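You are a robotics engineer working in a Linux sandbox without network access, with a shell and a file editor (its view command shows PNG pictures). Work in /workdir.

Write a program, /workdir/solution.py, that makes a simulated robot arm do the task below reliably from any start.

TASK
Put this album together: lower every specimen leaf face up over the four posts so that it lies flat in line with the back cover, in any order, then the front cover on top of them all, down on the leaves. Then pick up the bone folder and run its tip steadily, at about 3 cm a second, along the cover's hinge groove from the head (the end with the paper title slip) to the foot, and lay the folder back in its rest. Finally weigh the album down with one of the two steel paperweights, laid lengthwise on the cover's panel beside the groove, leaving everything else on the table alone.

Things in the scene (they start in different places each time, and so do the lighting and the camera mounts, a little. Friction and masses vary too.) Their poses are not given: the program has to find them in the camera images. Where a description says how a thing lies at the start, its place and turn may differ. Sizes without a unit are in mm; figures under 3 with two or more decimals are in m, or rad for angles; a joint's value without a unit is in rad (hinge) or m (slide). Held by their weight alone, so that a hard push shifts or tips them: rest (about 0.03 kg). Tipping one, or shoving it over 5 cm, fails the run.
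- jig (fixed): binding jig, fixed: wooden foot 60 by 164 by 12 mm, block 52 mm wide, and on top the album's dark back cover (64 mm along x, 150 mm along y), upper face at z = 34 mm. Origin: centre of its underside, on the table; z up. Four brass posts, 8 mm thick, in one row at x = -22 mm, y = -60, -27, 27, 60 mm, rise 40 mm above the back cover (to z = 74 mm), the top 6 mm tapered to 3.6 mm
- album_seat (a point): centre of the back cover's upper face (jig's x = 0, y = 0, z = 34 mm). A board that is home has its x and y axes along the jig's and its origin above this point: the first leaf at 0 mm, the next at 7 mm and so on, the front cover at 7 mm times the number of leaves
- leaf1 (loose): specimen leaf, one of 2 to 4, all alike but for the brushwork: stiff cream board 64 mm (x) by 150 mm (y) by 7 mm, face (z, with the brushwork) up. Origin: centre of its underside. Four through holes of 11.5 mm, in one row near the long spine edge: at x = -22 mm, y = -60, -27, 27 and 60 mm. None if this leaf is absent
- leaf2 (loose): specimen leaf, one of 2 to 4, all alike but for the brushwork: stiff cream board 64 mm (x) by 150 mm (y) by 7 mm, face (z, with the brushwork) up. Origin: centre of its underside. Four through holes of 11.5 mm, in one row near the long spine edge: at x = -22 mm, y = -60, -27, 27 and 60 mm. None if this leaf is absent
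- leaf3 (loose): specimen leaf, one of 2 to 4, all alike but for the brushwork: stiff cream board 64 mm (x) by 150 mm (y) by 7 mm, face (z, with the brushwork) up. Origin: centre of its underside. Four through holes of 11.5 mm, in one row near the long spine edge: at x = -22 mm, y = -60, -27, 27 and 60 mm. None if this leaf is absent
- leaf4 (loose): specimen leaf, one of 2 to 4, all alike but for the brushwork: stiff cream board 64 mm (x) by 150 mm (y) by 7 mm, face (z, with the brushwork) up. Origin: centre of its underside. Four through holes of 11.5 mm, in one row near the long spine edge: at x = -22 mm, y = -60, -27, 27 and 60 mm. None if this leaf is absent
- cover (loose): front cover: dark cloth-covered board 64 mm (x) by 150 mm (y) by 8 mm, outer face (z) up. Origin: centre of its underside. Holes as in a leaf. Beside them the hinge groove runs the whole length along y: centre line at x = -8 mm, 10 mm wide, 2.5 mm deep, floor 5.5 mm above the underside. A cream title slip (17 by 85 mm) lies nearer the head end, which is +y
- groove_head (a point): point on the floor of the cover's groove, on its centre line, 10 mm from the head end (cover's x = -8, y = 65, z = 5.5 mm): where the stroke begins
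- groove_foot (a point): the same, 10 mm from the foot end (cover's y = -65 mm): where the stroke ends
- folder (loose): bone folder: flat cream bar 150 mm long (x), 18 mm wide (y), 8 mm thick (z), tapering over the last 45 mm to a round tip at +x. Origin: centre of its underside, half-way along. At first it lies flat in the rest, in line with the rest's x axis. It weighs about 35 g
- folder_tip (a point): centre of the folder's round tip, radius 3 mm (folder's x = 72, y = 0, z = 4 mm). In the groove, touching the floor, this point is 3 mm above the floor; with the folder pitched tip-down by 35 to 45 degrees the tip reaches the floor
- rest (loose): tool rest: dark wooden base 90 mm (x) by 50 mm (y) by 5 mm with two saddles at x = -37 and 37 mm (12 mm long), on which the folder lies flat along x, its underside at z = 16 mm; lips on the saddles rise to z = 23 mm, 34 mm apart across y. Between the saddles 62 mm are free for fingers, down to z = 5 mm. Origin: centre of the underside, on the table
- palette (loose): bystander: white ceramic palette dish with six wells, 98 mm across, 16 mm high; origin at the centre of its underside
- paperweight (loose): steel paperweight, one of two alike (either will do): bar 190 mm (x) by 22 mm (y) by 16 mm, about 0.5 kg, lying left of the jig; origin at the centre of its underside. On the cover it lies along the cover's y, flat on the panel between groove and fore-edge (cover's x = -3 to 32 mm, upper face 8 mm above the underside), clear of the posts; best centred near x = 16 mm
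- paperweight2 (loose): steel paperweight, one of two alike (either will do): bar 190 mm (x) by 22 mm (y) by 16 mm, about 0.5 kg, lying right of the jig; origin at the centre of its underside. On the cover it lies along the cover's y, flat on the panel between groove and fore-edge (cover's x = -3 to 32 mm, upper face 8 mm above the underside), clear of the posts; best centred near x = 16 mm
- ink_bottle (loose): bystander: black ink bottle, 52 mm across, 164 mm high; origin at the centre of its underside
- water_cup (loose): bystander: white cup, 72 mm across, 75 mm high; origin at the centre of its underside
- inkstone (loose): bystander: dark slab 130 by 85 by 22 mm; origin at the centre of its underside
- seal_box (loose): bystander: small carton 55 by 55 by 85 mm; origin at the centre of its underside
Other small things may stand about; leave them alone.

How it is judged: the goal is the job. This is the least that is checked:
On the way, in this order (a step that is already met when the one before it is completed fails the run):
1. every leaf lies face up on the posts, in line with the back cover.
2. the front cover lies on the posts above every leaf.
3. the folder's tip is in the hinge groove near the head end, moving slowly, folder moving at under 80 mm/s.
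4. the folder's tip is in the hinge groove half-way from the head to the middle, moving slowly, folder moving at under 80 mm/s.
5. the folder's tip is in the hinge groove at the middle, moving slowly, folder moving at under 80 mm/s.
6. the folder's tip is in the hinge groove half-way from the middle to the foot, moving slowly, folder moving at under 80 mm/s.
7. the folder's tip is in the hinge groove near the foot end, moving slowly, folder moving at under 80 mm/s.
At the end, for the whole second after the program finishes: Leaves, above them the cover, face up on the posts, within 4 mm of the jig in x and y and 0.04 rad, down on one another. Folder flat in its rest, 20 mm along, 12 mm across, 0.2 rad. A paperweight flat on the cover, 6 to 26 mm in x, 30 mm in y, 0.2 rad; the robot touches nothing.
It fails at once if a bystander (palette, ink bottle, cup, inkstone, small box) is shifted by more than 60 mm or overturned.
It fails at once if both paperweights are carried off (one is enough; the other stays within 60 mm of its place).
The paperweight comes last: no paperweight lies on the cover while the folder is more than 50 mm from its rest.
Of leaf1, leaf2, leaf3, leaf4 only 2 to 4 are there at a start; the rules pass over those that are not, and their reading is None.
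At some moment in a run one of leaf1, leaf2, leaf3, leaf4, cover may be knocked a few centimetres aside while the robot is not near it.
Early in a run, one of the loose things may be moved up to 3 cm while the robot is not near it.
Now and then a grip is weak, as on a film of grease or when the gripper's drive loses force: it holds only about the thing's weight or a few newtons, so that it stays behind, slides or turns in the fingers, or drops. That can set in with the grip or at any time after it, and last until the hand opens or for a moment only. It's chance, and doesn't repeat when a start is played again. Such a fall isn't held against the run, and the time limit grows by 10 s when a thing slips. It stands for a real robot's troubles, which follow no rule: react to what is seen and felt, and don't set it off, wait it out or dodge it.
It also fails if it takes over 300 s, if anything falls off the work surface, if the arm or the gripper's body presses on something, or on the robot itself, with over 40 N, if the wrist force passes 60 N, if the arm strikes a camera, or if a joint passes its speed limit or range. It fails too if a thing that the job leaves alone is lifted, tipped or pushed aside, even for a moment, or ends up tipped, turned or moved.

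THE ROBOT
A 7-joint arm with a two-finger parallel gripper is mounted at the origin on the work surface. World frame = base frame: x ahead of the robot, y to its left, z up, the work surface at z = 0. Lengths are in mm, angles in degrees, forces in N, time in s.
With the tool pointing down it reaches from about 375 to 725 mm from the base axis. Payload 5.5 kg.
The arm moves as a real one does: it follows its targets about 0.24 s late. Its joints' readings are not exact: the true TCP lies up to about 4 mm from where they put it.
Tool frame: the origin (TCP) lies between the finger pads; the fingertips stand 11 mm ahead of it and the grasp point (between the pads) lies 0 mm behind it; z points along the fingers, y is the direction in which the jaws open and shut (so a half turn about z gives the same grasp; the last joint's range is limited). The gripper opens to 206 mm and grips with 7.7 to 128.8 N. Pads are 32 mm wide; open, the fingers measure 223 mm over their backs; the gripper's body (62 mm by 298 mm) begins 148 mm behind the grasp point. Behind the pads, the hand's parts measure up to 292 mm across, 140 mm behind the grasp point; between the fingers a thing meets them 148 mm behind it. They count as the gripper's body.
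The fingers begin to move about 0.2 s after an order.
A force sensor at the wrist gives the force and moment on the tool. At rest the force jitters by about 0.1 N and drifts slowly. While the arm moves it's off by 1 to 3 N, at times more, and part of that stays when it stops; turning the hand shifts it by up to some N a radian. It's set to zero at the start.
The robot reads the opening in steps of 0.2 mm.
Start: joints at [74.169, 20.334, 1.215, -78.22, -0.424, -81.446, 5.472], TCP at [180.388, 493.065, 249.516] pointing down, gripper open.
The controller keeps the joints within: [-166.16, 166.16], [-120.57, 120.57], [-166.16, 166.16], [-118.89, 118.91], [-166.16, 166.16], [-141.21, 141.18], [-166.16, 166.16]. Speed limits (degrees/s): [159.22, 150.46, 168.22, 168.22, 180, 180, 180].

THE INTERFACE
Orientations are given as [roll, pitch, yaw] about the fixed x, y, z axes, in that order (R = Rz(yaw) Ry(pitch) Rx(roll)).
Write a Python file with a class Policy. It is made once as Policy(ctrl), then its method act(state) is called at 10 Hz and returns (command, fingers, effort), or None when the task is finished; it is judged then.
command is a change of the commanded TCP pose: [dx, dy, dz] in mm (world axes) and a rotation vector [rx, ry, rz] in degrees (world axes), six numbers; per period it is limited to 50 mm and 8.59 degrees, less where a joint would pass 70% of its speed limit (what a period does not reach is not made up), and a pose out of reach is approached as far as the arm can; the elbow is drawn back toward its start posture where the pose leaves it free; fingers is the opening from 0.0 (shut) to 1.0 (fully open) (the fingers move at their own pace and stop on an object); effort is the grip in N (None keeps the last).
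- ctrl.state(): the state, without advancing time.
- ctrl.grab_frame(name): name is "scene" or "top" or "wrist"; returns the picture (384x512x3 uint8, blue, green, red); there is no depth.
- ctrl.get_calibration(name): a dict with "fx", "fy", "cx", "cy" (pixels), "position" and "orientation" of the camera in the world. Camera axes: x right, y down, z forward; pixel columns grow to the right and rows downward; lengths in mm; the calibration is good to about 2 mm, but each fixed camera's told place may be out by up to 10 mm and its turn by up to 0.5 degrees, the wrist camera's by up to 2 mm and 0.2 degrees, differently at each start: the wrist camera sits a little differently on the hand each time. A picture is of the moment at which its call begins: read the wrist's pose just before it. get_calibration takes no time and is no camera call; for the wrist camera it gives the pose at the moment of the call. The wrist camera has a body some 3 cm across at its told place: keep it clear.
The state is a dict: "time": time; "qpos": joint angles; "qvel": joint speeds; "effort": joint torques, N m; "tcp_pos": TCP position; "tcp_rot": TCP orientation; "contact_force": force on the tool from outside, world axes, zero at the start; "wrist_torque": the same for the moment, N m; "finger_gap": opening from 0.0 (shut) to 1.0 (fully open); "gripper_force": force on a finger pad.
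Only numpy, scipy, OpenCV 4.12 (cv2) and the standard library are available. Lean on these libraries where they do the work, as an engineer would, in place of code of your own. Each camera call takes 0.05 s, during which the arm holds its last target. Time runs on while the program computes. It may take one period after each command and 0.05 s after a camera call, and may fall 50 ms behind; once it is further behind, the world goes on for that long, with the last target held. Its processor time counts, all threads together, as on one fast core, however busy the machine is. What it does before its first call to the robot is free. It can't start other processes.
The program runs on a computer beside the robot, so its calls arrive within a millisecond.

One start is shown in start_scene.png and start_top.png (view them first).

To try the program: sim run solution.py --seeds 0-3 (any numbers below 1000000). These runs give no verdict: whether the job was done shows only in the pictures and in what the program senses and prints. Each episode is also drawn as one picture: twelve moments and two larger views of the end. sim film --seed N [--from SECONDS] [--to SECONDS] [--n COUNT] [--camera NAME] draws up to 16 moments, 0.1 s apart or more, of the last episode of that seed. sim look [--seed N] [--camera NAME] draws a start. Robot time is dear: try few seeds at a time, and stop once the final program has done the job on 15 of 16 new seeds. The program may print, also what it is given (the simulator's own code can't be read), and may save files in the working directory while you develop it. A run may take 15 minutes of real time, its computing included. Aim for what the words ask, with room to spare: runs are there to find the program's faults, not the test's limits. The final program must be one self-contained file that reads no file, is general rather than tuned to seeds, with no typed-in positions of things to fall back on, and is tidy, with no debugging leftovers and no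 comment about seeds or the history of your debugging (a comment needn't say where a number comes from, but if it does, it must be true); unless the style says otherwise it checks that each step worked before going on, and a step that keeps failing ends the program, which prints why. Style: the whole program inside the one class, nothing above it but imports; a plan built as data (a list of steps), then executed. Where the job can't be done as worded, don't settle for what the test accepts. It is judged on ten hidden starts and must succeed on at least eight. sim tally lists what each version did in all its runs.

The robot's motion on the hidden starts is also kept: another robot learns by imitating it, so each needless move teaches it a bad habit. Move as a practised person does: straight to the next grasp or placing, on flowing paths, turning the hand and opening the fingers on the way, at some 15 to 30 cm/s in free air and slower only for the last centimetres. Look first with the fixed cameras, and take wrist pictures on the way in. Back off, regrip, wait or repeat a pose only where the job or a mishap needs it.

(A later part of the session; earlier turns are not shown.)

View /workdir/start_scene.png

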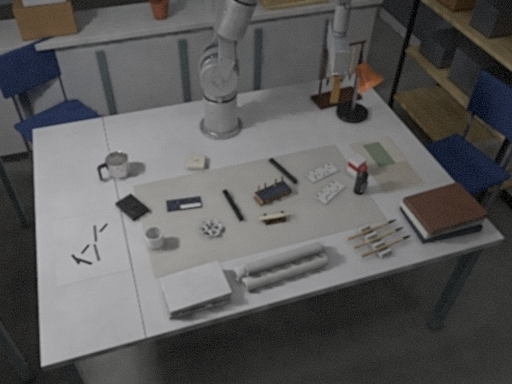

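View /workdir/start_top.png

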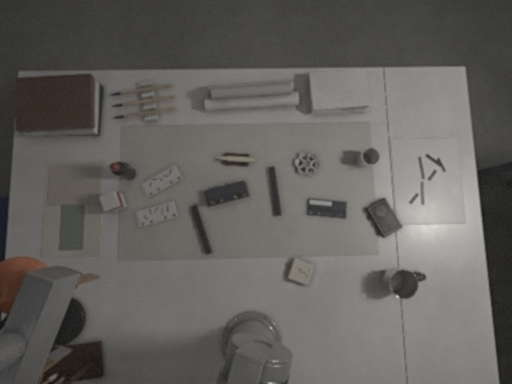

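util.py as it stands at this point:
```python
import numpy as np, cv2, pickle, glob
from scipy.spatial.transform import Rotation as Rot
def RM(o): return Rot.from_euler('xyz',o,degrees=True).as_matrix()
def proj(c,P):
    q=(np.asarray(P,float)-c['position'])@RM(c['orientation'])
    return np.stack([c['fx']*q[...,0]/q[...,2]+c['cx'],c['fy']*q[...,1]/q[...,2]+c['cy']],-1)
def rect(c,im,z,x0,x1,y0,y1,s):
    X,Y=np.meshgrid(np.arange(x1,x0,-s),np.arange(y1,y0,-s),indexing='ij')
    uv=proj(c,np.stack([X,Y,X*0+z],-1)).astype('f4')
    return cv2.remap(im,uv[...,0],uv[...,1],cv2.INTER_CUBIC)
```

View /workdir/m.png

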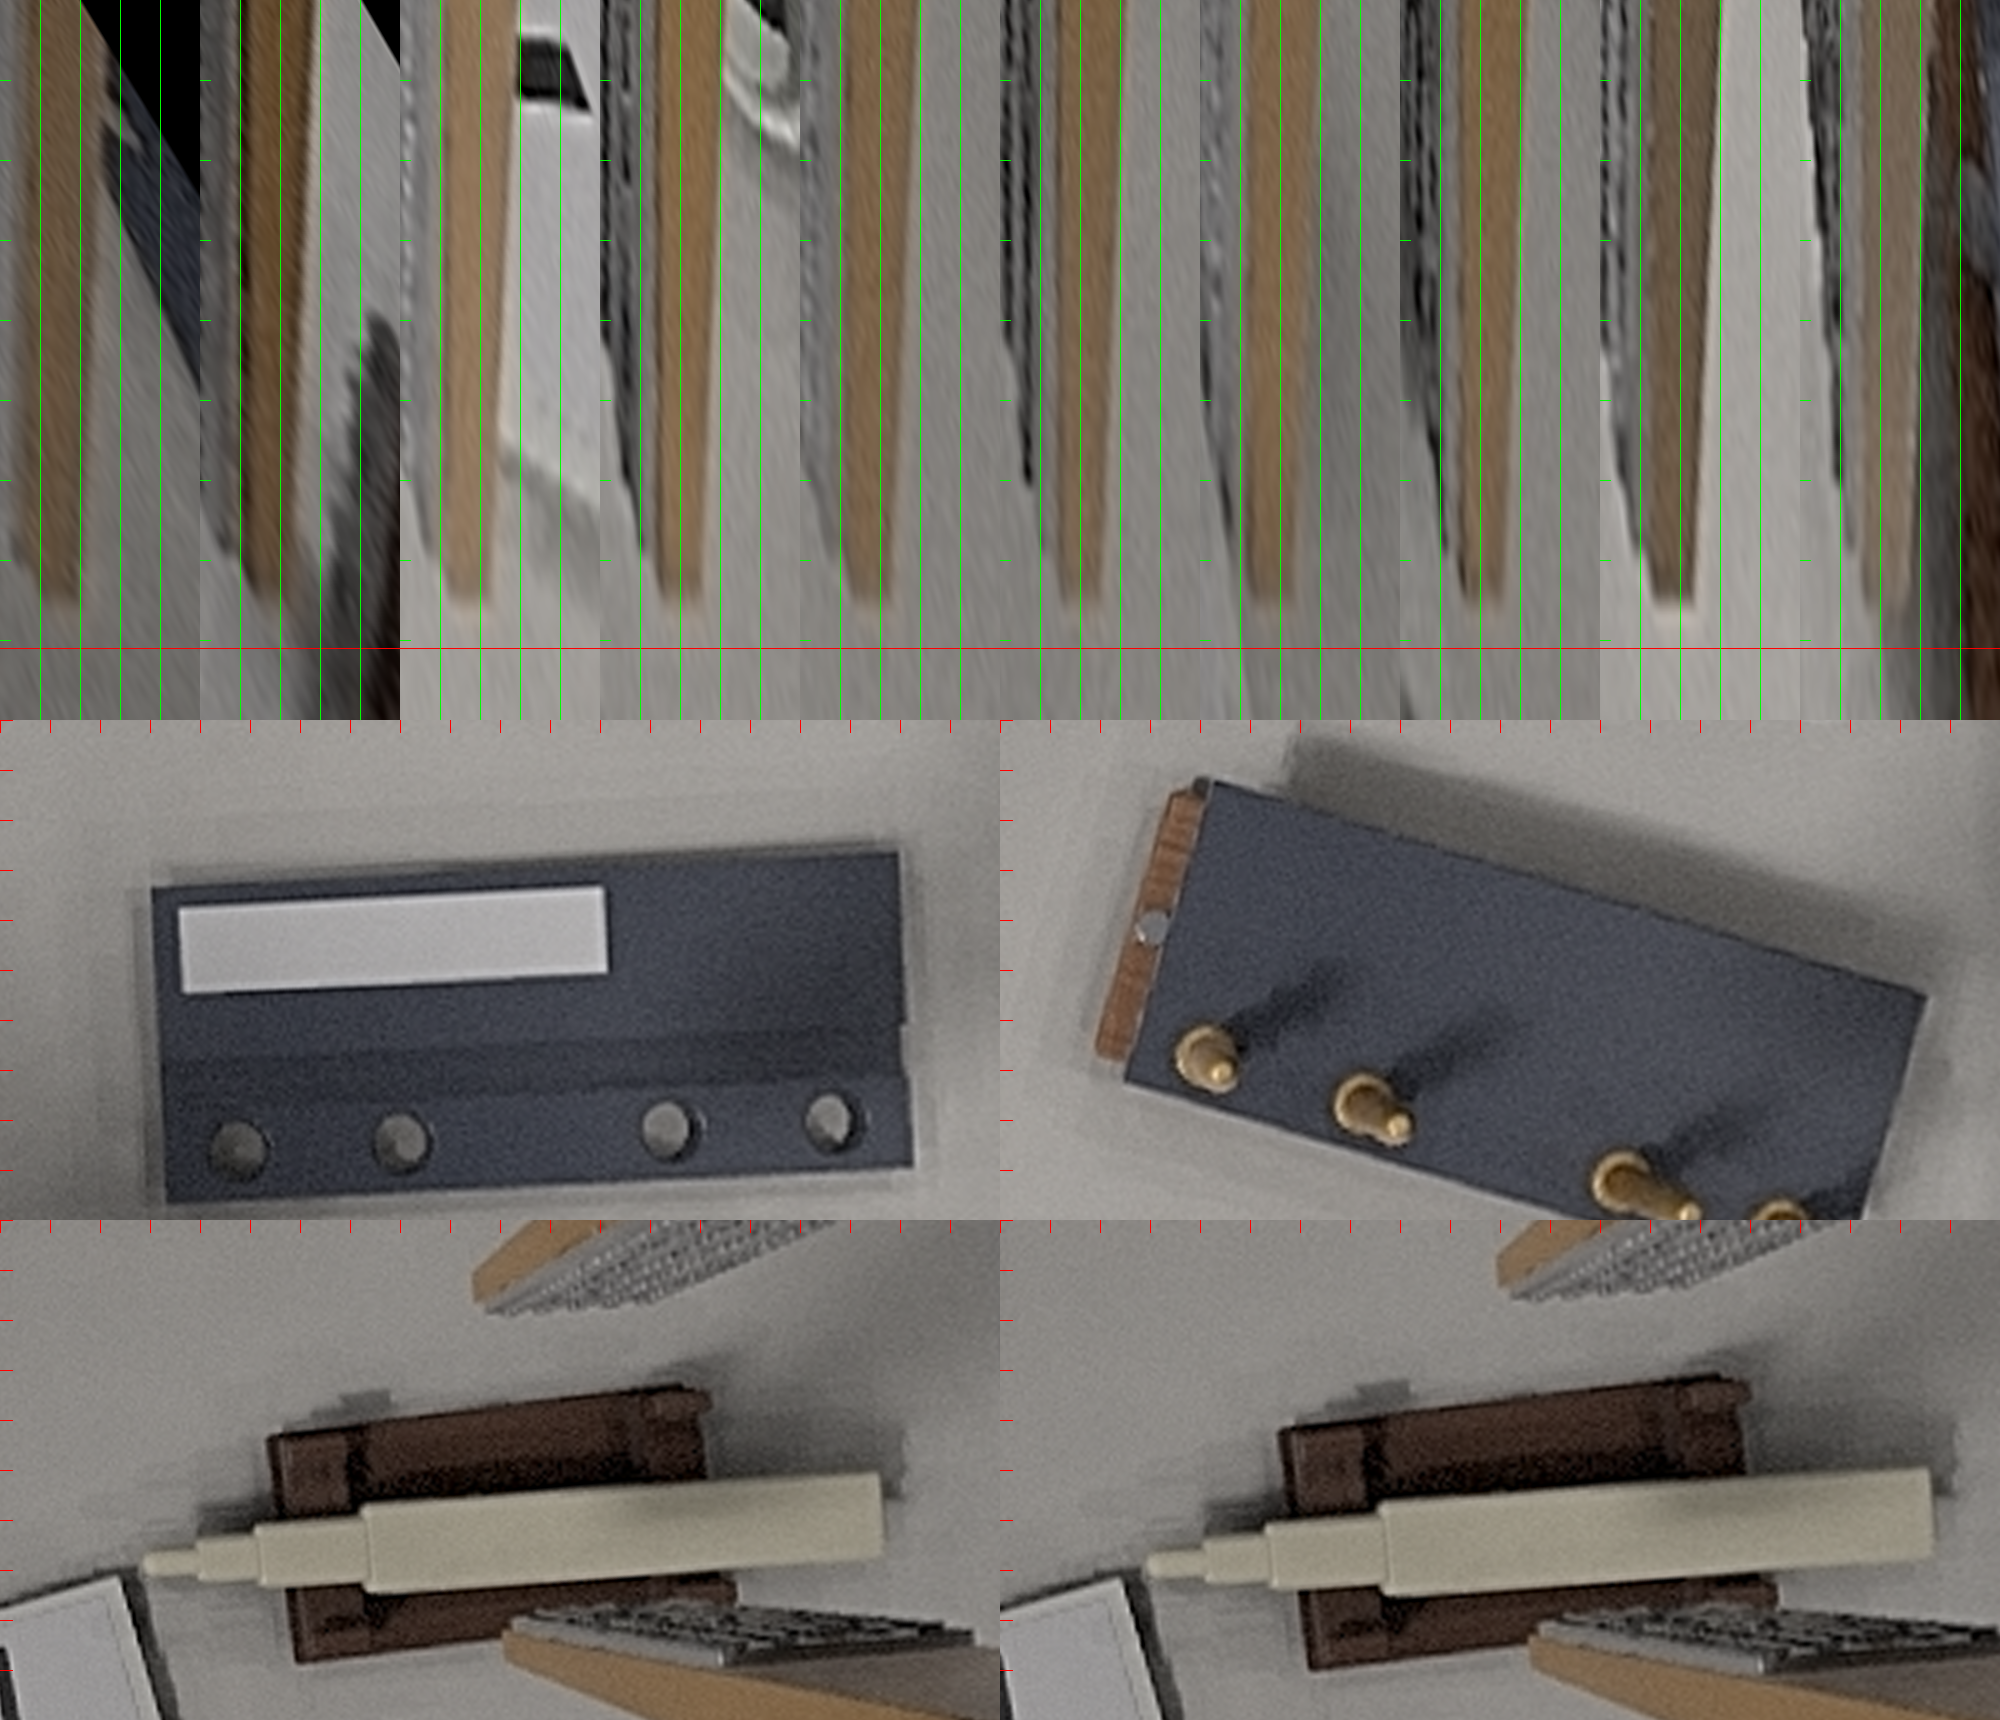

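```bash
cd /workdir; cat > vis.py <<'E'
from types import SimpleNamespace
import cv2
import numpy as np
from scipy.spatial.transform import Rotation
class V:
    @staticmethod
    def pose(x=0.0, y=0.0, z=0.0, roll=0.0, pitch=0.0, yaw=0.0):
        T = np.eye(4)
        T[:3, :3] = Rotation.from_euler("xyz", [roll, pitch, yaw], degrees=True).as_matrix()
        T[:3, 3] = x, y, z
        return T
    @staticmethod
    def apply(T, points):
        return np.asarray(points, float) @ T[:3, :3].T + T[:3, 3]
    @staticmethod
    def yaw_of(T):
        return np.degrees(np.arctan2(T[1, 0], T[0, 0]))
    @staticmethod
    def line(a, b, sign, wall=0.0, step=4.0):
        a, b = np.array(a, float), np.array(b, float)
        length = np.linalg.norm(b - a)
        n = max(1, round(length / step))
        points = a + np.outer((np.arange(n) + 0.5) / n, b - a)
        t = (b - a) / length
        return np.c_[points, np.tile([t[1], -t[0], 0.0, sign, wall], (n, 1))]
    def box(self, x0, x1, y0, y1, z, sign, wall=0.0):
        c = [(x0, y0, z), (x1, y0, z), (x1, y1, z), (x0, y1, z)]
        return np.vstack([self.line(c[i], c[(i + 1) % 4], sign, wall) for i in range(4)])
    @staticmethod
    def ring(x, y, z, radius, sign, n):
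        a = np.arange(n) * 2 * np.pi / n
        c, s, o = np.cos(a), np.sin(a), np.ones(n)
        return np.c_[x + radius * c, y + radius * s, z * o, c, s, 0 * o, sign * o, 0 * o]
    def build(self):
        H=(-60,-27,27,60)
        folder=[self.line((-75,9,8),(-75,-9,8),-1,step=2), self.line((75,-1,6),(75,1,6),-1,step=1)]
        for x0,x1,h,z in((-75,30,9,8),(30,51,6.3,7.5),(51,63,4.2,7),(63,72,2.7,5)):
            folder+=[self.line((x0,-h,z),(x1,-h,z),-1),self.line((x1,h,z),(x0,h,z),-1)]
        self.models=dict(
         leaf=np.vstack([self.box(-32,32,-75,75,7,-1)]+[self.ring(-22,y,7,5.75,1,16) for y in H]),
         cover=np.vstack([self.box(-32,32,-75,75,8,1,8),self.box(10.5,27.5,-15.5,69.5,8.3,-1)]),
         jig=np.vstack([self.box(-32,32,-75,75,34,1,4)]),
         folder=np.vstack(folder),
         rest=self.box(-45,45,-25,25,5,1,5),
         weight=self.box(-95,95,-11,11,15,1,14))
    def mkview(self,cal,im,st=None,fix=np.zeros(3)):
        v=SimpleNamespace(T=self.pose(*cal['position'],*cal['orientation']),f=np.array([cal['fx'],cal['fy']]),c=np.array([cal['cx'],cal['cy']]),bgr=im)
        v.grey=cv2.GaussianBlur(cv2.cvtColor(im,cv2.COLOR_BGR2GRAY).astype(np.float32),(0,0),.8)
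        v.free=np.zeros(im.shape[:2],np.uint8); v.free[3:-3,3:-3]=1
        if st is not None:
            v.tool=self.pose(*st['tcp_pos'],*st['tcp_rot']); v.gap=st['finger_gap']*206
            v.T[:3,3]+=v.tool[:3,:3]@fix
            h=v.gap/2
            for s in(1,-1):
                self.hide(v,v.tool,[(x,s*(h+y),z) for x in(-17,17) for y,z in((-1,12),(9,12),(-1,-140),(20,-140))])
                self.hide(v,v.tool,[(x,s*(h+y),-140) for x in(-17,29) for y in(2,150)])
            self.hide(v,v.tool,[(x,y,-148) for x in(-31,25) for y in(-149,149)])
        return v
    def hide(self,v,T,corners):
        uv=self.project(v,self.apply(T,corners))
        cv2.fillConvexPoly(v.free,cv2.convexHull(np.round(uv).astype(np.int32)),0)
    @staticmethod
    def project(v,points):
        q=(points-v.T[:3,3])@v.T[:3,:3]
        return q[...,:2]/np.maximum(q[...,2:],1.0)*v.f+v.c
    @staticmethod
    def sample(image,uv,how=cv2.INTER_LINEAR):
        return cv2.remap(image,uv.astype(np.float32),None,how)
    def search(self,v,kind,centre,half,yaws,z=0.,cell=2.,count=1):
        m=self.models[kind]
        r=int(np.linalg.norm(m[:,:2],axis=1).max()/cell)+2
        xs,ys=(centre[i]+cell*np.arange(-int(half[i]/cell)-r,int(half[i]/cell)+r+1) for i in(0,1))
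        X,Y=np.meshgrid(xs,ys)
        uv=self.project(v,np.dstack([X,Y,np.full_like(X,z+np.median(m[:,2]))]))
        flat=np.log(self.sample(v.grey,uv)+10)
        free=cv2.erode(self.sample(v.free,uv,cv2.INTER_NEAREST),np.ones((3,3),np.uint8))
        g=np.dstack([cv2.Sobel(flat,cv2.CV_32F,1,0),cv2.Sobel(flat,cv2.CV_32F,0,1)])/8
        g*=(free/np.sqrt((g*g).sum(2)+0.02**2))[...,None]
        g=cv2.GaussianBlur(g,(0,0),.7)
        best=np.full((len(ys)-2*r,len(xs)-2*r),-1,np.float32); turn=np.zeros_like(best)
        for yaw in yaws:
            c,s=np.cos(np.radians(yaw)),np.sin(np.radians(yaw)); R=np.array([[c,s],[-s,c]])
            ij=np.round(m[:,:2]@R/cell).astype(int)+r
            t=np.zeros((2*r+1,2*r+1,2),np.float32)
            np.add.at(t,(ij[:,1],ij[:,0]),m[:,3:5]@R*m[:,6:7]/len(m))
            sc=cv2.matchTemplate(g,t,cv2.TM_CCORR)
            turn[sc>best]=yaw; best=np.maximum(best,sc)
        out=[]
        for _ in range(count):
            _,sc,_,(i,j)=cv2.minMaxLoc(best)
            out.append((sc,self.pose(xs[i+r],ys[j+r],z,yaw=turn[j,i])))
            cv2.circle(best,(i,j),int(50/cell),-1,-1)
        return out
    def fit(self,v,m,T0,sigma,reaches=(7,4,2.5),image=None):
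        image=v.grey if image is None else image
        T=T0.copy(); total=np.zeros(6)
        prior=1/np.square(np.r_[sigma[:3],np.radians(sigma[3:])])
        for reach in reaches:
            eye=self.apply(np.linalg.inv(T),v.T[:3,3])
            P=m[:,:3].copy()
            P[:,2]-=m[:,7]*(((eye-P)*m[:,3:6]).sum(1)>0)
            uv=self.project(v,self.apply(T,P))
            t=self.project(v,self.apply(T,P+np.cross([0,0,1],m[:,3:6])))-uv
            n=np.c_[t[:,1],-t[:,0]]/np.linalg.norm(t,axis=1)[:,None]
            n*=np.sign(((self.project(v,self.apply(T,P+m[:,3:6]))-uv)*n).sum(1))[:,None]
            s=np.arange(-reach-1,reach+1.1,.5)
            at=uv[:,None]+s[:,None]*n[:,None]
            seen=self.sample(v.free,at,cv2.INTER_NEAREST).all(1)
            prof=self.sample(image,at,cv2.INTER_CUBIC)
            d=(prof[:,2:]-prof[:,:-2])*m[:,6:7]; s=s[1:-1]
            peak=(d[:,1:-1]>=d[:,:-2])&(d[:,1:-1]>d[:,2:])
            k=np.argmax(peak*d[:,1:-1]*np.exp(-.5*(s[1:-1]/reach*1.3)**2),1)+1
            i=np.arange(len(m)); a,b,c=d[i,k-1],d[i,k],d[i,k+1]
            found=seen&peak[i,k-1]&(b>2)
            off=s[k]+.25*np.clip((a-c)/np.minimum(a-2*b+c,-1e-6),-1,1)
            J=np.empty((len(m),6))
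            for j,e in enumerate(np.eye(3)):
                J[:,j]=((self.project(v,self.apply(T,P+.1*e))-uv)*n).sum(1)*10
            J[:,3:]=np.cross(P,J[:,:3])
            x=np.zeros(6)
            for scale in(reach,reach/2,reach/4,reach/6):
                w=found*np.minimum(b/8,1)/(1+((off-J@x)/scale)**2)**2
                x=np.linalg.solve(J.T@(J*w[:,None])+np.diag(prior),J.T@(w*off)-prior*total)
            total+=x
            D=np.eye(4); D[:3,:3]=Rotation.from_rotvec(x[3:]).as_matrix(); D[:3,3]=x[:3]; T=T@D
        res=off-J@x
        good=found&(abs(res)<1.0)
        self.dbg=(uv,n,off,res,seen,good)
        return T,good.sum()/max(seen.sum(),1),seen.mean()
E
cat > t2.py <<'E'
from util import *; from vis import V; import time
cv2.setNumThreads(1)
np.set_printoptions(precision=2,suppress=True,linewidth=200)
log,pics=pickle.load(open('d/probe2.pkl','rb'))
v=V(); v.build()
obj=[('cover',462,372,0,0),('jig',485,82,0,-13),('folder',655,155,16,93),('rest',655,155,0,95),('weight',470,-55,0,0),('leaf',505,-222,0,-4),('leaf',595,300,0,15),('leaf',600,-100,0,2)]
ims=[]
res={}
for t,st,c,im in pics:
    if t in('t','s','heldjig','held'): continue
    w=v.mkview(c,im,st); o=im.copy(); o[w.free==0]//=2
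    for k,x,y,z,yaw in obj:
        uv=v.project(w,np.array([x,y,z+5.]))
        if not(40<uv[0]<470 and 40<uv[1]<300): continue
        t0=time.time()
        sc,T=v.search(w,k,(x,y),(60,60),np.arange(yaw-36,yaw+37,4),z)[0]; t1=time.time()
        T,q,s=v.fit(w,v.models[k],T,[30,30,10,.01,.01,10]); t2=time.time()
        uv,n,off,r,seen,good=v.dbg
        res.setdefault((k,x),[]).append(f"{k} {t} sc {sc:.2f} {T[:3,3]} {v.yaw_of(T):.2f} q {q:.2f} seen {s:.2f} rms {r[good].std():.2f} ms {1e3*(t1-t0):.0f} {1e3*(t2-t1):.0f}")
        for p,g,s in zip(uv,good,seen):
            if s: cv2.circle(o,tuple(np.round(p).astype(int)),0,(0,255,0) if g else (0,0,255))
    ims.append(o)
for r in res.values(): print('\n'.join(r))
while len(ims)%4: ims.append(ims[0]*0)
cv2.imwrite('m.png',np.vstack([np.hstack(ims[i:i+4]) for i in range(0,len(ims),4)]))
E
python3 t2.py
```

View /workdir/m.png

```text
cover cover100 sc 0.85 [450.55 365.05  -1.62] 2.82 q 0.89 seen 1.00 rms 0.19 ms 39 2
cover mv sc 0.84 [450.57 365.05  -1.63] 2.83 q 0.90 seen 1.00 rms 0.19 ms 37 2
cover mv sc 0.85 [450.55 365.29  -1.43] 2.86 q 0.94 seen 1.00 rms 0.21 ms 35 2
cover mv sc 0.83 [450.46 365.4   -1.69] 2.86 q 0.87 seen 1.00 rms 0.24 ms 35 2
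cover mv sc 0.57 [451.74 364.06   8.71] 3.21 q 0.58 seen 0.68 rms 0.40 ms 36 2
leaf cover100 sc 0.16 [634.67 351.39  -1.37] 14.90 q 0.16 seen 0.71 rms 0.55 ms 36 2
leaf mv sc 0.16 [634.77 348.37   0.71] 14.55 q 0.13 seen 0.69 rms 0.42 ms 36 2
leaf mv sc 0.18 [635.35 348.4    0.05] 15.45 q 0.18 seen 0.80 rms 0.39 ms 35 2
leaf mv sc 0.39 [582.29 292.15  -4.78] 16.34 q 1.00 seen 0.58 rms 0.24 ms 35 2
leaf mv sc 0.60 [581.67 292.4   -3.29] 16.28 q 1.00 seen 0.97 rms 0.29 ms 36 2
leaf mv sc 0.49 [581.84 292.59  -4.36] 16.22 q 0.98 seen 0.73 rms 0.27 ms 34 2
rest mv sc 0.36 [642.4  179.34  -6.47] 96.73 q 0.42 seen 0.71 rms 0.38 ms 26 2
rest mv sc 0.65 [645.98 160.33 -10.21] 97.28 q 0.68 seen 1.00 rms 0.29 ms 26 2
rest mv sc 0.69 [646.94 149.71  -9.87] 97.32 q 0.75 seen 1.00 rms 0.22 ms 26 2
rest jig140 sc 0.71 [646.02 150.92  -8.15] 97.39 q 0.82 seen 1.00 rms 0.30 ms 25 2
rest folder80 sc 0.55 [644.84 150.8   -3.74] 97.25 q 0.78 seen 0.81 rms 0.19 ms 25 2
folder mv sc 0.68 [628.47 164.25  36.47] 93.79 q 0.76 seen 0.90 rms 0.27 ms 33 2
folder mv sc 0.70 [631.93 158.19  30.27] 93.84 q 0.75 seen 1.00 rms 0.39 ms 34 2
folder jig140 sc 0.70 [631.62 156.28  31.76] 93.82 q 0.81 seen 0.84 rms 0.29 ms 31 2
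folder folder80 sc 0.74 [641.21 152.41  13.6 ] 93.86 q 0.98 seen 1.00 rms 0.33 ms 31 2
jig mv sc 0.74 [475.95  90.78  -2.02] -16.87 q 0.77 seen 1.00 rms 0.24 ms 34 2
jig jig140 sc 0.83 [471.45  76.3   -2.07] -16.85 q 0.98 seen 1.00 rms 0.28 ms 34 2
jig folder80 sc 0.36 [476.58  91.47 -10.31] -24.21 q 0.40 seen 0.42 rms 0.54 ms 33 2
jig pw80 sc 0.39 [476.7   70.31  -7.33] -16.83 q 0.69 seen 0.69 rms 0.32 ms 33 2
weight pw80 sc 0.86 [462.35 -55.23  -9.32] 0.70 q 0.93 seen 1.00 rms 0.20 ms 36 2
leaf leaf80 sc 0.70 [ 498.07 -224.81   -0.3 ] -3.79 q 1.00 seen 1.00 rms 0.25 ms 34 2
leaf leaf22 sc 0.64 [ 498.57 -224.61   -0.84] -3.79 q 0.97 seen 0.90 rms 0.34 ms 34 2
leaf touch sc 0.56 [ 498.68 -224.57   -1.06] -3.78 q 0.98 seen 0.79 rms 0.33 ms 34 2
leaf held0 sc 0.48 [ 503.87 -225.01   -0.84] -4.28 q 0.95 seen 0.70 rms 0.33 ms 33 2
```

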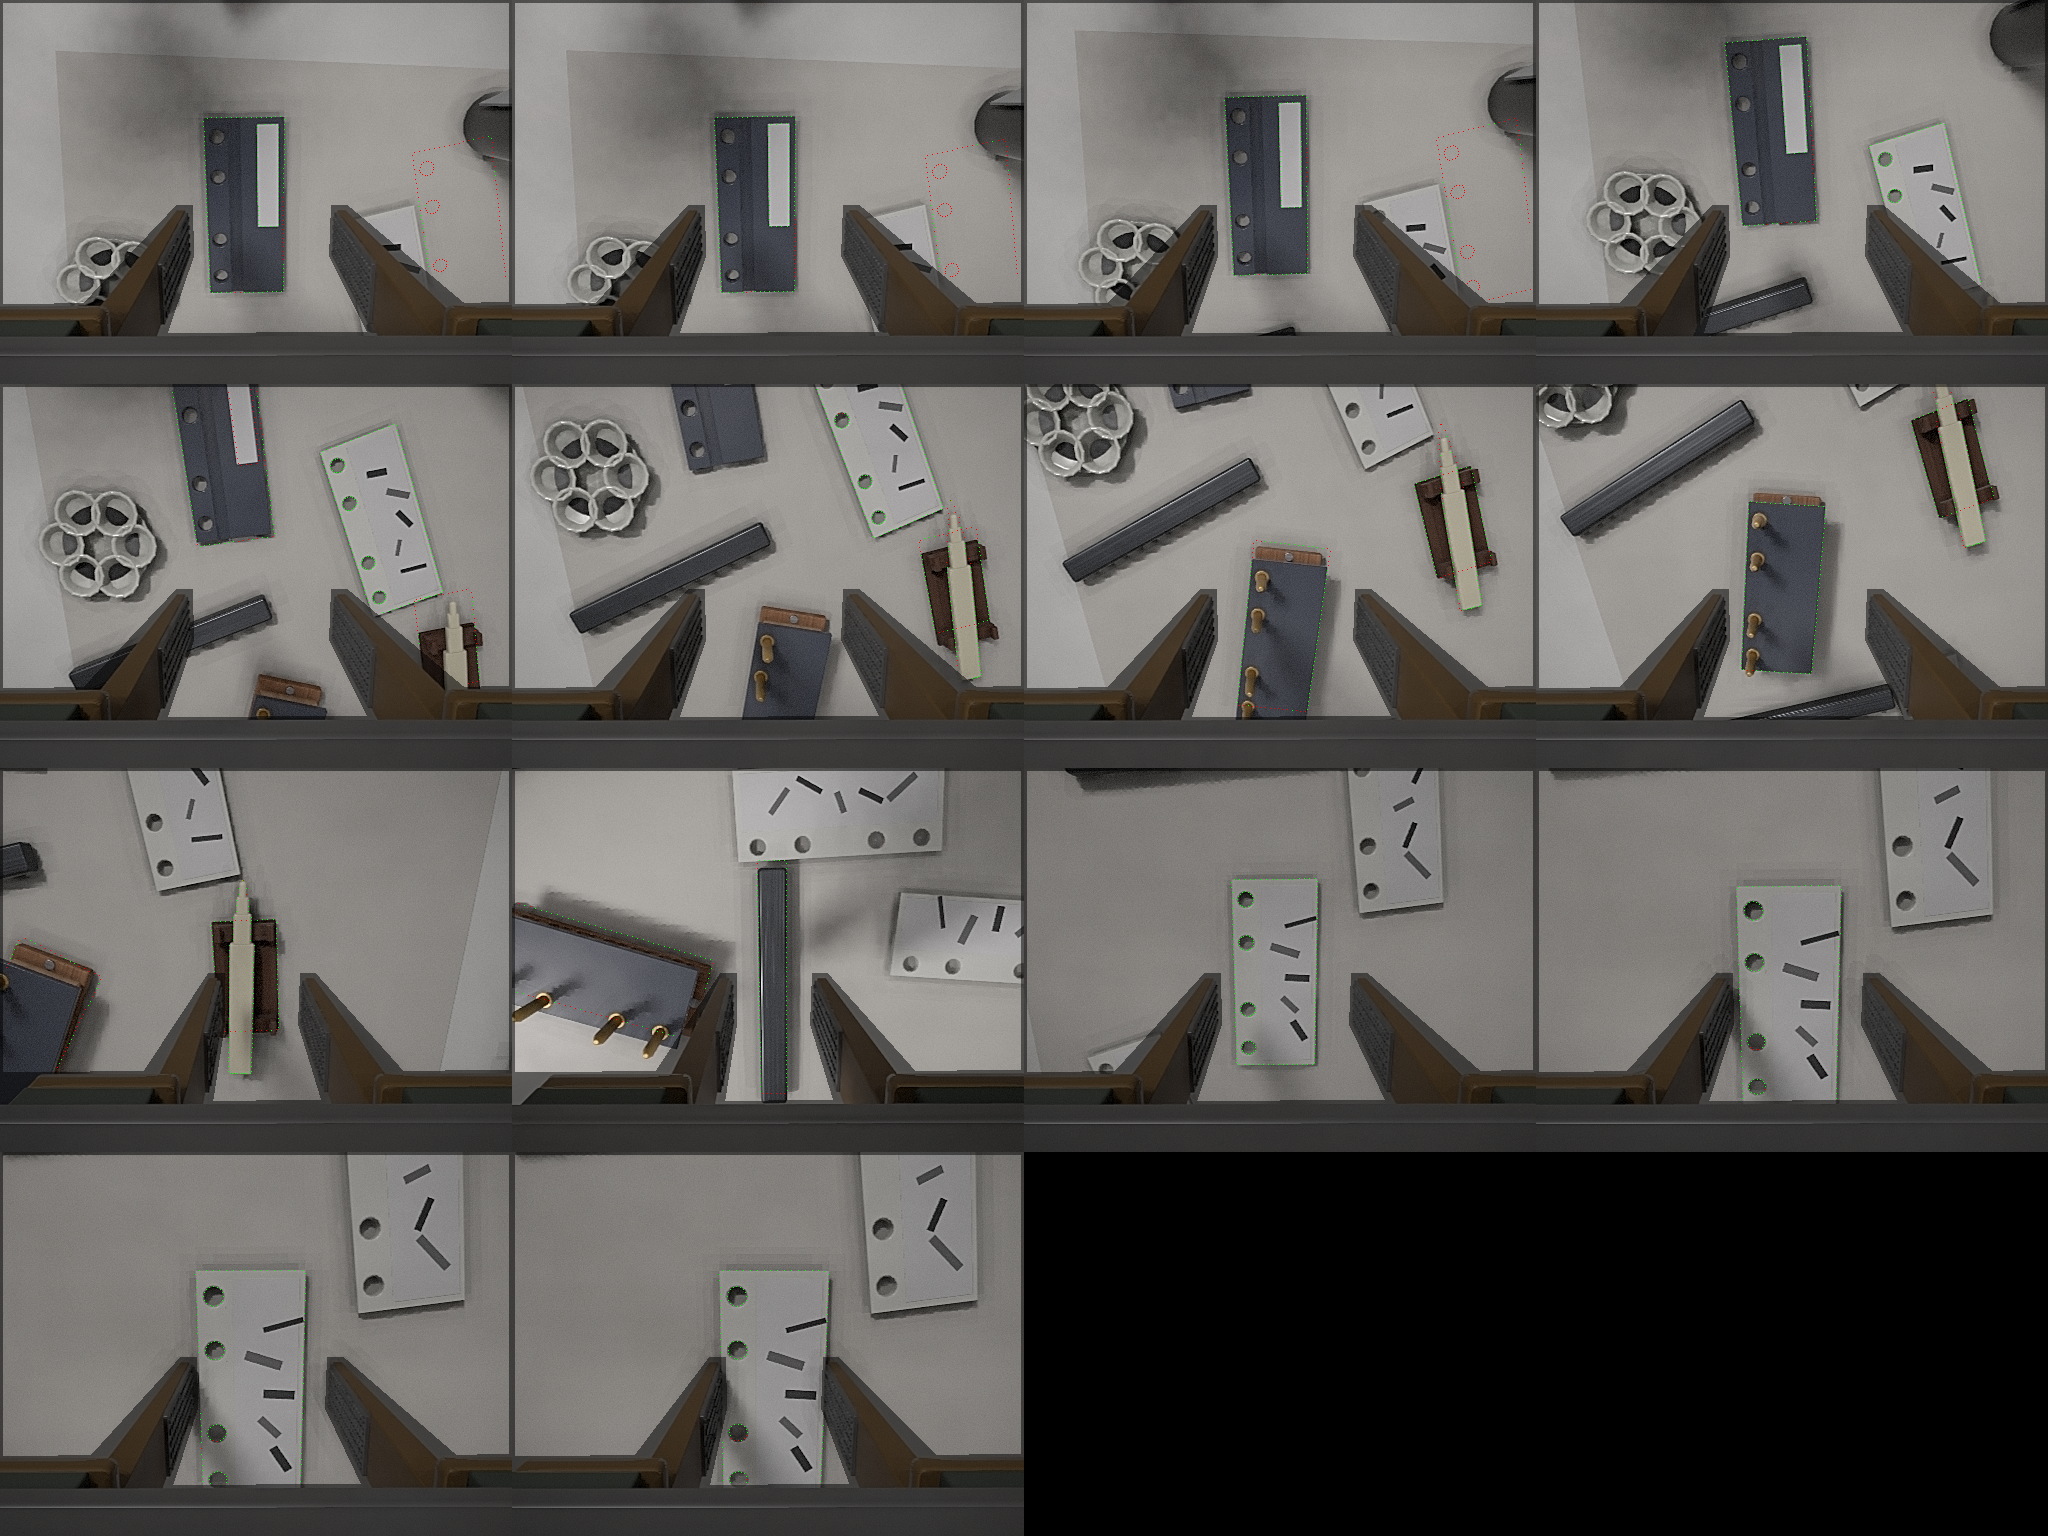

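```bash
cd /workdir; cat > t3.py <<'E'
from util import *; from vis import V; import time
np.set_printoptions(precision=2,suppress=True,linewidth=200)
log,pics=pickle.load(open('d/probe2.pkl','rb'))
d=pickle.load(open(glob.glob('d/p1*.pkl')[0],'rb'))
pics.insert(0,('start',d['st'])+d['wrist'])
v=V(); v.build()
# fingers as flat shapes in a frame whose z is the tool's x
F=np.array([[0,0,1,0],[0,1,0,0],[-1,0,0,0],[0,0,0,1.]])
def fm(g,xf=14.5,a=2.,b=7.2,sl=.065):
    h=g/2; L=[]
    def ln(p,q,st):
        return v.line(p,q,-1,step=st)
    # local x = -tool z
    for s in(1,-1):
        pts=[(-11,s*(h+a),xf),(30,s*(h+a),xf),(30,s*(h+b+41*sl),xf),(-11,s*(h+b),xf)]
        if s<0: pts=pts[::-1]
        L+=[ln(pts[0],pts[1],2),ln(pts[2],pts[3],2),ln(pts[3],pts[0],.7)[2:-2] if s>0 else ln(pts[3],pts[0],.7)[2:-2]]
    return np.vstack(L)
for t,st,c,im in pics:
    if t in('t','s'): continue
    w=v.mkview(c,im,st); w.free[:]=1
    f=im.astype('f4'); o=cv2.GaussianBlur(f[...,2]-f[...,0],(0,0),.8)
    m=fm(w.gap)
    T,q,s=v.fit(w,m,w.tool@F,[5,5,5,.001,.001,.001],image=o,reaches=(5,3,2.5))
    uv,n,off,r,seen,good=v.dbg
    k=len(m)//2
    print(t,'%.1f'%w.gap,(np.linalg.inv(w.tool)@T)[:3,3],'%.2f'%q,np.array([np.median(r[a:b]) for a,b in((0,10),(10,20),(20,30),(30,41),(41,k),(k,k+10),(k+10,k+21),(k+21,k+31),(k+31,k+41),(k+41,2*k))]))
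E
python3 t3.py
cat > t4.py <<'E'
from util import *; from vis import V; import time
cv2.setNumThreads(1)
np.set_printoptions(precision=2,suppress=True,linewidth=200)
d=pickle.load(open(glob.glob('d/p1*.pkl')[0],'rb')); c=d['top'][0]
v=V(); v.build()
v.models['jig']=np.vstack([v.models['jig']]+[v.ring(-22,y,34.5,6,-1,12) for y in(-60,-27,27,60)])
for s in range(40):
    im=cv2.imread(f'looks/t{s}.png'); w=v.mkview(c,im); g=w.grey
    f=im.astype('f4'); warm=cv2.GaussianBlur(f[...,2]-f[...,0],(0,0),.8)+g
    o=f'{s} '; t0=time.time()
    for k,n,z in(('leaf',6,0),('cover',2,0),('jig',3,0),('folder',2,16),('rest',2,0),('weight',3,0)):
        w.grey=np.maximum(warm,0) if k in('jig','folder') else g
        r=v.search(w,k,(520,0),(270,520),np.arange(0,180 if k in('rest','weight') else 360,5),z,cell=4,count=n)
        o+=f"{k} "+' '.join('%.2f'%a for a,_ in r)+' (%d,%d,%d) | '%(*r[0][1][:2,3],v.yaw_of(r[0][1]))
    print(o,'%.2f'%(time.time()-t0))
E
python3 t4.py
```

```text
start 205.9 [-0.23 -0.94  2.  ] 0.90 [ 0.53  0.36  0.14  0.49  0.29  0.16  0.12  0.05  0.28 -0.07]
cover100 90.0 [ 0.3  -0.68 -1.12] 0.99 [ 0.49 -0.12 -0.09  0.13  0.01 -0.   -0.16 -0.39 -0.09  0.11]
mv 90.0 [ 0.26 -0.72 -1.07] 1.00 [ 0.51 -0.02 -0.04  0.19 -0.01 -0.01 -0.18 -0.2  -0.14  0.08]
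mv 90.0 [ 0.28 -0.69 -1.1 ] 1.00 [ 0.27 -0.12 -0.05  0.16  0.07  0.03 -0.13 -0.17 -0.04 -0.15]
mv 90.0 [ 0.24 -0.74 -0.83] 1.00 [ 0.23  0.12 -0.04  0.25  0.08  0.06 -0.2  -0.13  0.03 -0.13]
mv 90.0 [ 0.24 -0.71 -0.91] 0.97 [ 0.27  0.1   0.02  0.21 -0.05  0.12 -0.44 -0.2   0.11 -0.1 ]
mv 90.0 [ 0.38 -0.73 -1.28] 0.98 [ 0.22 -0.1  -0.17  0.21 -0.15  0.07 -0.32 -0.23 -0.39  0.27]
mv 90.0 [ 0.16 -0.75 -0.61] 0.99 [ 0.47  0.18  0.14  0.35 -0.12  0.07 -0.13 -0.1   0.06 -0.05]
jig140 90.0 [ 0.11 -0.68 -0.3 ] 1.00 [ 0.21  0.24  0.25  0.51 -0.04  0.04 -0.11 -0.15 -0.01  0.03]
folder80 49.9 [ 0.96 -0.78 -3.66] 0.97 [-0.07 -0.36 -0.32  0.09 -0.08 -0.09 -0.35 -0.24 -0.09  0.2 ]
pw80 49.9 [ 0.84 -0.69 -3.22] 0.97 [-0.16 -0.12 -0.31  0.13 -0.27  0.62 -0.15  0.02 -0.24  0.05]
leaf80 84.9 [ 0.43 -0.63 -1.32] 0.97 [ 0.15  0.08  0.14  0.22  0.09  0.04 -0.37 -0.35 -0.38 -0.13]
leaf22 84.9 [ 0.43 -0.61 -1.48] 0.98 [ 0.19  0.06  0.06  0.19  0.07  0.02 -0.27 -0.22 -0.22 -0.12]
touch 84.9 [ 0.36 -0.66 -1.38] 0.99 [ 0.43  0.1   0.04  0.16 -0.16  0.04 -0.07 -0.14  0.11 -0.22]
held0 63.8 [ 0.61 -0.77 -2.15] 0.98 [-0.05  0.04 -0.07  0.13  0.04  0.09 -0.21 -0.13 -0.06 -0.03]
held 63.8 [ 0.58 -0.77 -2.19] 0.97 [-0.15 -0.11 -0.05  0.09  0.12  0.04 -0.36 -0.25 -0.16  0.01]
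heldjig 63.8 [ 0.66 -0.77 -2.13] 0.99 [-0.02  0.16  0.04  0.27  0.19 -0.14 -0.57 -0.24 -0.35 -0.19]
0 leaf 0.65 0.59 0.58 0.57 0.37 0.35 (396,-344,15) | cover 0.76 0.53 (464,372,5) | jig 0.70 0.59 0.50 (480,80,-19) | folder 0.84 0.56 (652,160,95) | rest 0.82 0.80 (672,464,65) | weight 0.97 0.94 0.73 (468,-56,0) |  1.51
1 leaf 0.56 0.55 0.54 0.35 0.34 0.33 (420,-208,-10) | cover 0.78 0.54 (416,-392,-15) | jig 0.74 0.63 0.51 (560,-36,15) | folder 0.85 0.58 (684,-120,89) | rest 0.80 0.79 (608,404,65) | weight 0.96 0.95 0.71 (464,112,5) |  1.44
2 leaf 0.59 0.51 0.47 0.37 0.34 0.33 (464,-252,-10) | cover 0.73 0.53 (524,360,15) | jig 0.74 0.55 0.54 (436,-48,-15) | folder 0.75 0.55 (556,60,75) | rest 0.86 0.79 (672,444,65) | weight 0.95 0.95 0.72 (572,-120,0) |  1.43
3 leaf 0.56 0.54 0.47 0.36 0.34 0.33 (676,200,0) | cover 0.77 0.59 (468,-416,-24) | jig 0.75 0.60 0.50 (536,-108,0) | folder 0.76 0.59 (720,-144,75) | rest 0.83 0.80 (712,464,70) | weight 0.96 0.95 0.81 (540,104,5) |  1.43
4 leaf 0.57 0.55 0.54 0.52 0.39 0.39 (528,-420,-10) | cover 0.79 0.57 (448,328,9) | jig 0.69 0.65 0.46 (440,-68,-15) | folder 0.80 0.66 (656,-56,80) | rest 0.83 0.79 (640,452,65) | weight 0.96 0.96 0.79 (428,-220,0) |  1.42
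5 leaf 0.60 0.57 0.55 0.41 0.37 0.35 (592,236,-10) | cover 0.74 0.56 (408,412,-10) | jig 0.71 0.64 0.49 (440,-12,-10) | folder 0.81 0.60 (536,-36,75) | rest 0.85 0.79 (656,416,59) | weight 0.97 0.94 0.73 (452,-156,0) |  1.43
6 leaf 0.61 0.59 0.58 0.56 0.36 0.35 (420,-188,-5) | cover 0.77 0.56 (424,392,-10) | jig 0.72 0.64 0.45 (480,56,-5) | folder 0.81 0.66 (676,-104,85) | rest 0.84 0.78 (644,468,65) | weight 0.96 0.95 0.74 (536,248,5) |  1.46
7 leaf 0.63 0.61 0.59 0.51 0.39 0.36 (516,-220,35) | cover 0.78 0.55 (388,324,-10) | jig 0.73 0.61 0.48 (432,56,-10) | folder 0.78 0.61 (564,112,95) | rest 0.84 0.77 (648,432,59) | weight 0.97 0.96 0.72 (576,-92,0) |  1.46
8 leaf 0.65 0.59 0.58 0.56 0.34 0.32 (452,308,5) | cover 0.76 0.56 (400,-380,-5) | jig 0.67 0.66 0.47 (432,-40,9) | folder 0.77 0.60 (572,56,85) | rest 0.82 0.77 (668,432,55) | weight 0.97 0.96 0.73 (476,168,9) |  1.46
9 leaf 0.56 0.56 0.52 0.36 0.35 0.34 (544,292,19) | cover 0.79 0.54 (532,-256,9) | jig 0.75 0.60 0.49 (476,40,9) | folder 0.81 0.57 (664,-56,100) | rest 0.85 0.79 (644,436,65) | weight 0.96 0.95 0.77 (448,164,25) |  1.44
10 leaf 0.55 0.47 0.45 0.36 0.35 0.33 (720,164,-24) | cover 0.78 0.54 (688,-216,-5) | jig 0.72 0.64 0.48 (524,0,-15) | folder 0.77 0.60 (664,-64,100) | rest 0.85 0.80 (656,444,65) | weight 0.94 0.94 0.78 (492,164,170) |  1.42
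11 leaf 0.53 0.42 0.35 0.33 0.32 0.31 (440,-376,-15) | cover 0.76 0.58 (548,264,5) | jig 0.73 0.62 0.47 (576,-60,-15) | folder 0.80 0.65 (548,112,80) | rest 0.82 0.79 (672,404,55) | weight 0.95 0.95 0.72 (396,-208,165) |  1.40
12 leaf 0.61 0.59 0.58 0.36 0.35 0.33 (428,292,-19) | cover 0.79 0.55 (644,272,5) | jig 0.77 0.61 0.50 (444,88,-10) | folder 0.74 0.60 (612,-44,75) | rest 0.84 0.78 (628,476,65) | weight 0.96 0.94 0.68 (616,116,9) |  1.42
13 leaf 0.58 0.55 0.53 0.42 0.39 0.37 (632,-172,15) | cover 0.77 0.52 (428,392,15) | jig 0.70 0.62 0.48 (520,12,-10) | folder 0.80 0.53 (652,4,75) | rest 0.86 0.78 (652,456,70) | weight 0.96 0.93 0.66 (444,-164,170) |  1.40
14 leaf 0.61 0.58 0.57 0.56 0.33 0.33 (620,-232,-19) | cover 0.79 0.58 (424,-344,0) | jig 0.72 0.61 0.53 (524,-32,9) | folder 0.74 0.60 (716,-40,95) | rest 0.82 0.79 (652,428,59) | weight 0.97 0.97 0.72 (428,176,0) |  1.40
15 leaf 0.55 0.54 0.52 0.35 0.34 0.34 (528,-380,5) | cover 0.75 0.54 (628,-284,5) | jig 0.72 0.57 0.48 (476,-84,-15) | folder 0.79 0.61 (656,-64,85) | rest 0.83 0.78 (708,456,55) | weight 0.95 0.93 0.74 (464,-228,170) |  1.42
16 leaf 0.58 0.55 0.54 0.42 0.37 0.36 (544,-224,-10) | cover 0.77 0.55 (408,280,0) | jig 0.72 0.66 0.47 (424,-44,-10) | folder 0.77 0.60 (636,-72,100) | rest 0.83 0.80 (660,376,65) | weight 0.96 0.96 0.69 (560,140,175) |  1.42
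17 leaf 0.64 0.58 0.47 0.35 0.34 0.32 (512,-376,0) | cover 0.80 0.54 (628,-288,15) | jig 0.69 0.62 0.46 (496,72,-5) | folder 0.80 0.56 (660,-64,95) | rest 0.83 0.78 (664,468,65) | weight 0.96 0.94 0.73 (544,-152,175) |  1.42
18 leaf 0.60 0.54 0.48 0.46 0.36 0.35 (556,-408,-19) | cover 0.76 0.57 (548,232,-5) | jig 0.75 0.59 0.47 (464,-68,-15) | folder 0.84 0.63 (636,-60,89) | rest 0.83 0.77 (704,388,65) | weight 0.97 0.96 0.76 (484,-244,0) |  1.43
19 leaf 0.60 0.55 0.49 0.37 0.37 0.35 (616,-232,0) | cover 0.79 0.54 (520,412,5) | jig 0.74 0.62 0.45 (424,84,-15) | folder 0.82 0.59 (572,-32,89) | rest 0.83 0.79 (684,476,65) | weight 0.96 0.95 0.75 (516,252,9) |  1.47
20 leaf 0.64 0.53 0.34 0.33 0.32 0.31 (472,248,-5) | cover 0.77 0.57 (508,-288,-10) | jig 0.72 0.61 0.47 (456,8,0) | folder 0.79 0.61 (688,-72,105) | rest 0.78 0.78 (668,440,59) | weight 0.96 0.96 0.73 (476,-148,170) |  1.45
21 leaf 0.60 0.59 0.34 0.32 0.32 0.32 (472,376,19) | cover 0.78 0.54 (368,-352,-15) | jig 0.69 0.64 0.43 (496,56,-15) | folder 0.75 0.62 (644,16,80) | rest 0.84 0.77 (636,452,65) | weight 0.96 0.96 0.70 (376,-204,0) |  1.48
22 leaf 0.68 0.63 0.58 0.57 0.36 0.35 (324,320,0) | cover 0.73 0.54 (408,-312,5) | jig 0.74 0.65 0.51 (592,-144,5) | folder 0.75 0.65 (616,68,95) | rest 0.83 0.80 (648,444,65) | weight 0.97 0.94 0.73 (412,-168,9) |  1.45
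23 leaf 0.62 0.58 0.58 0.52 0.37 0.33 (372,-272,-10) | cover 0.75 0.59 (684,208,9) | jig 0.76 0.62 0.49 (548,52,-15) | folder 0.68 0.62 (720,-80,80) | rest 0.84 0.80 (712,420,55) | weight 0.96 0.96 0.83 (436,272,5) |  1.47
24 leaf 0.54 0.53 0.33 0.33 0.33 0.32 (584,-332,-15) | cover 0.78 0.56 (528,268,-10) | jig 0.72 0.60 0.51 (592,28,0) | folder 0.78 0.58 (700,-96,75) | rest 0.85 0.78 (672,400,65) | weight 0.96 0.95 0.67 (464,-256,170) |  1.47
25 leaf 0.61 0.58 0.54 0.34 0.32 0.32 (348,-364,-10) | cover 0.76 0.56 (544,-420,-10) | jig 0.73 0.57 0.49 (548,-28,-5) | folder 0.69 0.57 (712,-52,105) | rest 0.80 0.79 (628,428,59) | weight 0.95 0.94 0.81 (476,-248,0) |  1.48
26 leaf 0.53 0.46 0.33 0.32 0.30 0.30 (388,-284,5) | cover 0.80 0.55 (396,360,0) | jig 0.70 0.69 0.44 (448,-60,5) | folder 0.79 0.54 (704,-120,75) | rest 0.82 0.77 (700,424,65) | weight 0.96 0.95 0.77 (608,-224,175) |  1.49
27 leaf 0.64 0.50 0.36 0.33 0.32 0.32 (464,332,5) | cover 0.76 0.56 (580,244,0) | jig 0.76 0.59 0.49 (488,-96,-10) | folder 0.76 0.63 (580,72,75) | rest 0.85 0.79 (684,420,55) | weight 0.96 0.95 0.73 (644,-128,5) |  1.43
28 leaf 0.60 0.51 0.34 0.33 0.31 0.31 (484,-388,9) | cover 0.74 0.56 (348,-364,-19) | jig 0.78 0.64 0.52 (420,40,0) | folder 0.73 0.57 (552,68,100) | rest 0.82 0.77 (640,428,65) | weight 0.96 0.95 0.69 (524,-252,165) |  1.44
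29 leaf 0.59 0.54 0.38 0.37 0.34 0.34 (456,284,25) | cover 0.77 0.54 (448,-452,-5) | jig 0.77 0.63 0.51 (464,-112,-10) | folder 0.81 0.61 (716,-64,89) | rest 0.86 0.78 (588,416,65) | weight 0.96 0.94 0.73 (464,104,0) |  1.44
30 leaf 0.63 0.51 0.41 0.38 0.33 0.33 (332,-320,-5) | cover 0.79 0.54 (472,356,5) | jig 0.75 0.64 0.48 (504,104,5) | folder 0.78 0.60 (632,-56,80) | rest 0.78 0.77 (636,-52,80) | weight 0.95 0.95 0.68 (468,-68,5) |  1.44
31 leaf 0.57 0.57 0.36 0.35 0.35 0.34 (536,152,-15) | cover 0.77 0.57 (492,-272,0) | jig 0.74 0.66 0.51 (596,-100,0) | folder 0.81 0.61 (664,56,80) | rest 0.83 0.78 (664,432,65) | weight 0.96 0.95 0.71 (392,-136,0) |  1.47
32 leaf 0.61 0.56 0.42 0.34 0.34 0.33 (508,-268,19) | cover 0.77 0.54 (596,-76,19) | jig 0.64 0.60 0.49 (592,-76,15) | folder 0.76 0.58 (700,72,95) | rest 0.85 0.79 (668,472,65) | weight 0.95 0.94 0.77 (444,-68,15) |  1.47
33 leaf 0.66 0.63 0.61 0.46 0.36 0.35 (680,124,0) | cover 0.76 0.54 (468,192,5) | jig 0.75 0.62 0.45 (472,-132,-10) | folder 0.86 0.56 (740,-88,85) | rest 0.84 0.78 (624,452,85) | weight 0.96 0.96 0.78 (548,64,5) |  1.43
34 leaf 0.52 0.51 0.49 0.36 0.33 0.33 (380,288,19) | cover 0.75 0.53 (416,-312,-5) | jig 0.73 0.61 0.49 (444,8,5) | folder 0.75 0.58 (588,28,100) | rest 0.81 0.78 (668,428,55) | weight 0.96 0.95 0.74 (620,120,170) |  1.44
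35 leaf 0.61 0.60 0.59 0.55 0.36 0.36 (684,180,-19) | cover 0.76 0.53 (656,-280,-10) | jig 0.73 0.61 0.41 (536,4,15) | folder 0.79 0.62 (668,-88,100) | rest 0.79 0.77 (628,424,59) | weight 0.97 0.96 0.69 (536,148,170) |  1.43
36 leaf 0.62 0.58 0.54 0.36 0.35 0.32 (600,232,19) | cover 0.71 0.57 (444,432,15) | jig 0.75 0.51 0.46 (500,-32,-5) | folder 0.73 0.58 (728,-12,100) | rest 0.85 0.78 (660,460,55) | weight 0.96 0.95 0.73 (528,-160,5) |  1.41
37 leaf 0.65 0.64 0.61 0.60 0.39 0.38 (664,220,0) | cover 0.74 0.55 (556,200,0) | jig 0.73 0.64 0.49 (564,-16,5) | folder 0.80 0.61 (656,40,80) | rest 0.83 0.80 (604,436,65) | weight 0.96 0.96 0.74 (400,188,5) |  1.41
38 leaf 0.64 0.53 0.51 0.40 0.34 0.34 (484,-244,0) | cover 0.75 0.55 (640,-320,-5) | jig 0.74 0.60 0.49 (460,20,5) | folder 0.75 0.59 (724,44,85) | rest 0.81 0.77 (668,448,59) | weight 0.96 0.96 0.72 (428,180,0) |  1.43
39 leaf 0.60 0.54 0.53 0.36 0.35 0.34 (424,272,9) | cover 0.76 0.59 (688,112,-19) | jig 0.75 0.64 0.47 (468,76,-5) | folder 0.71 0.61 (572,76,80) | rest 0.83 0.79 (684,472,59) | weight 0.95 0.95 0.73 (536,-80,15) |  1.44
```

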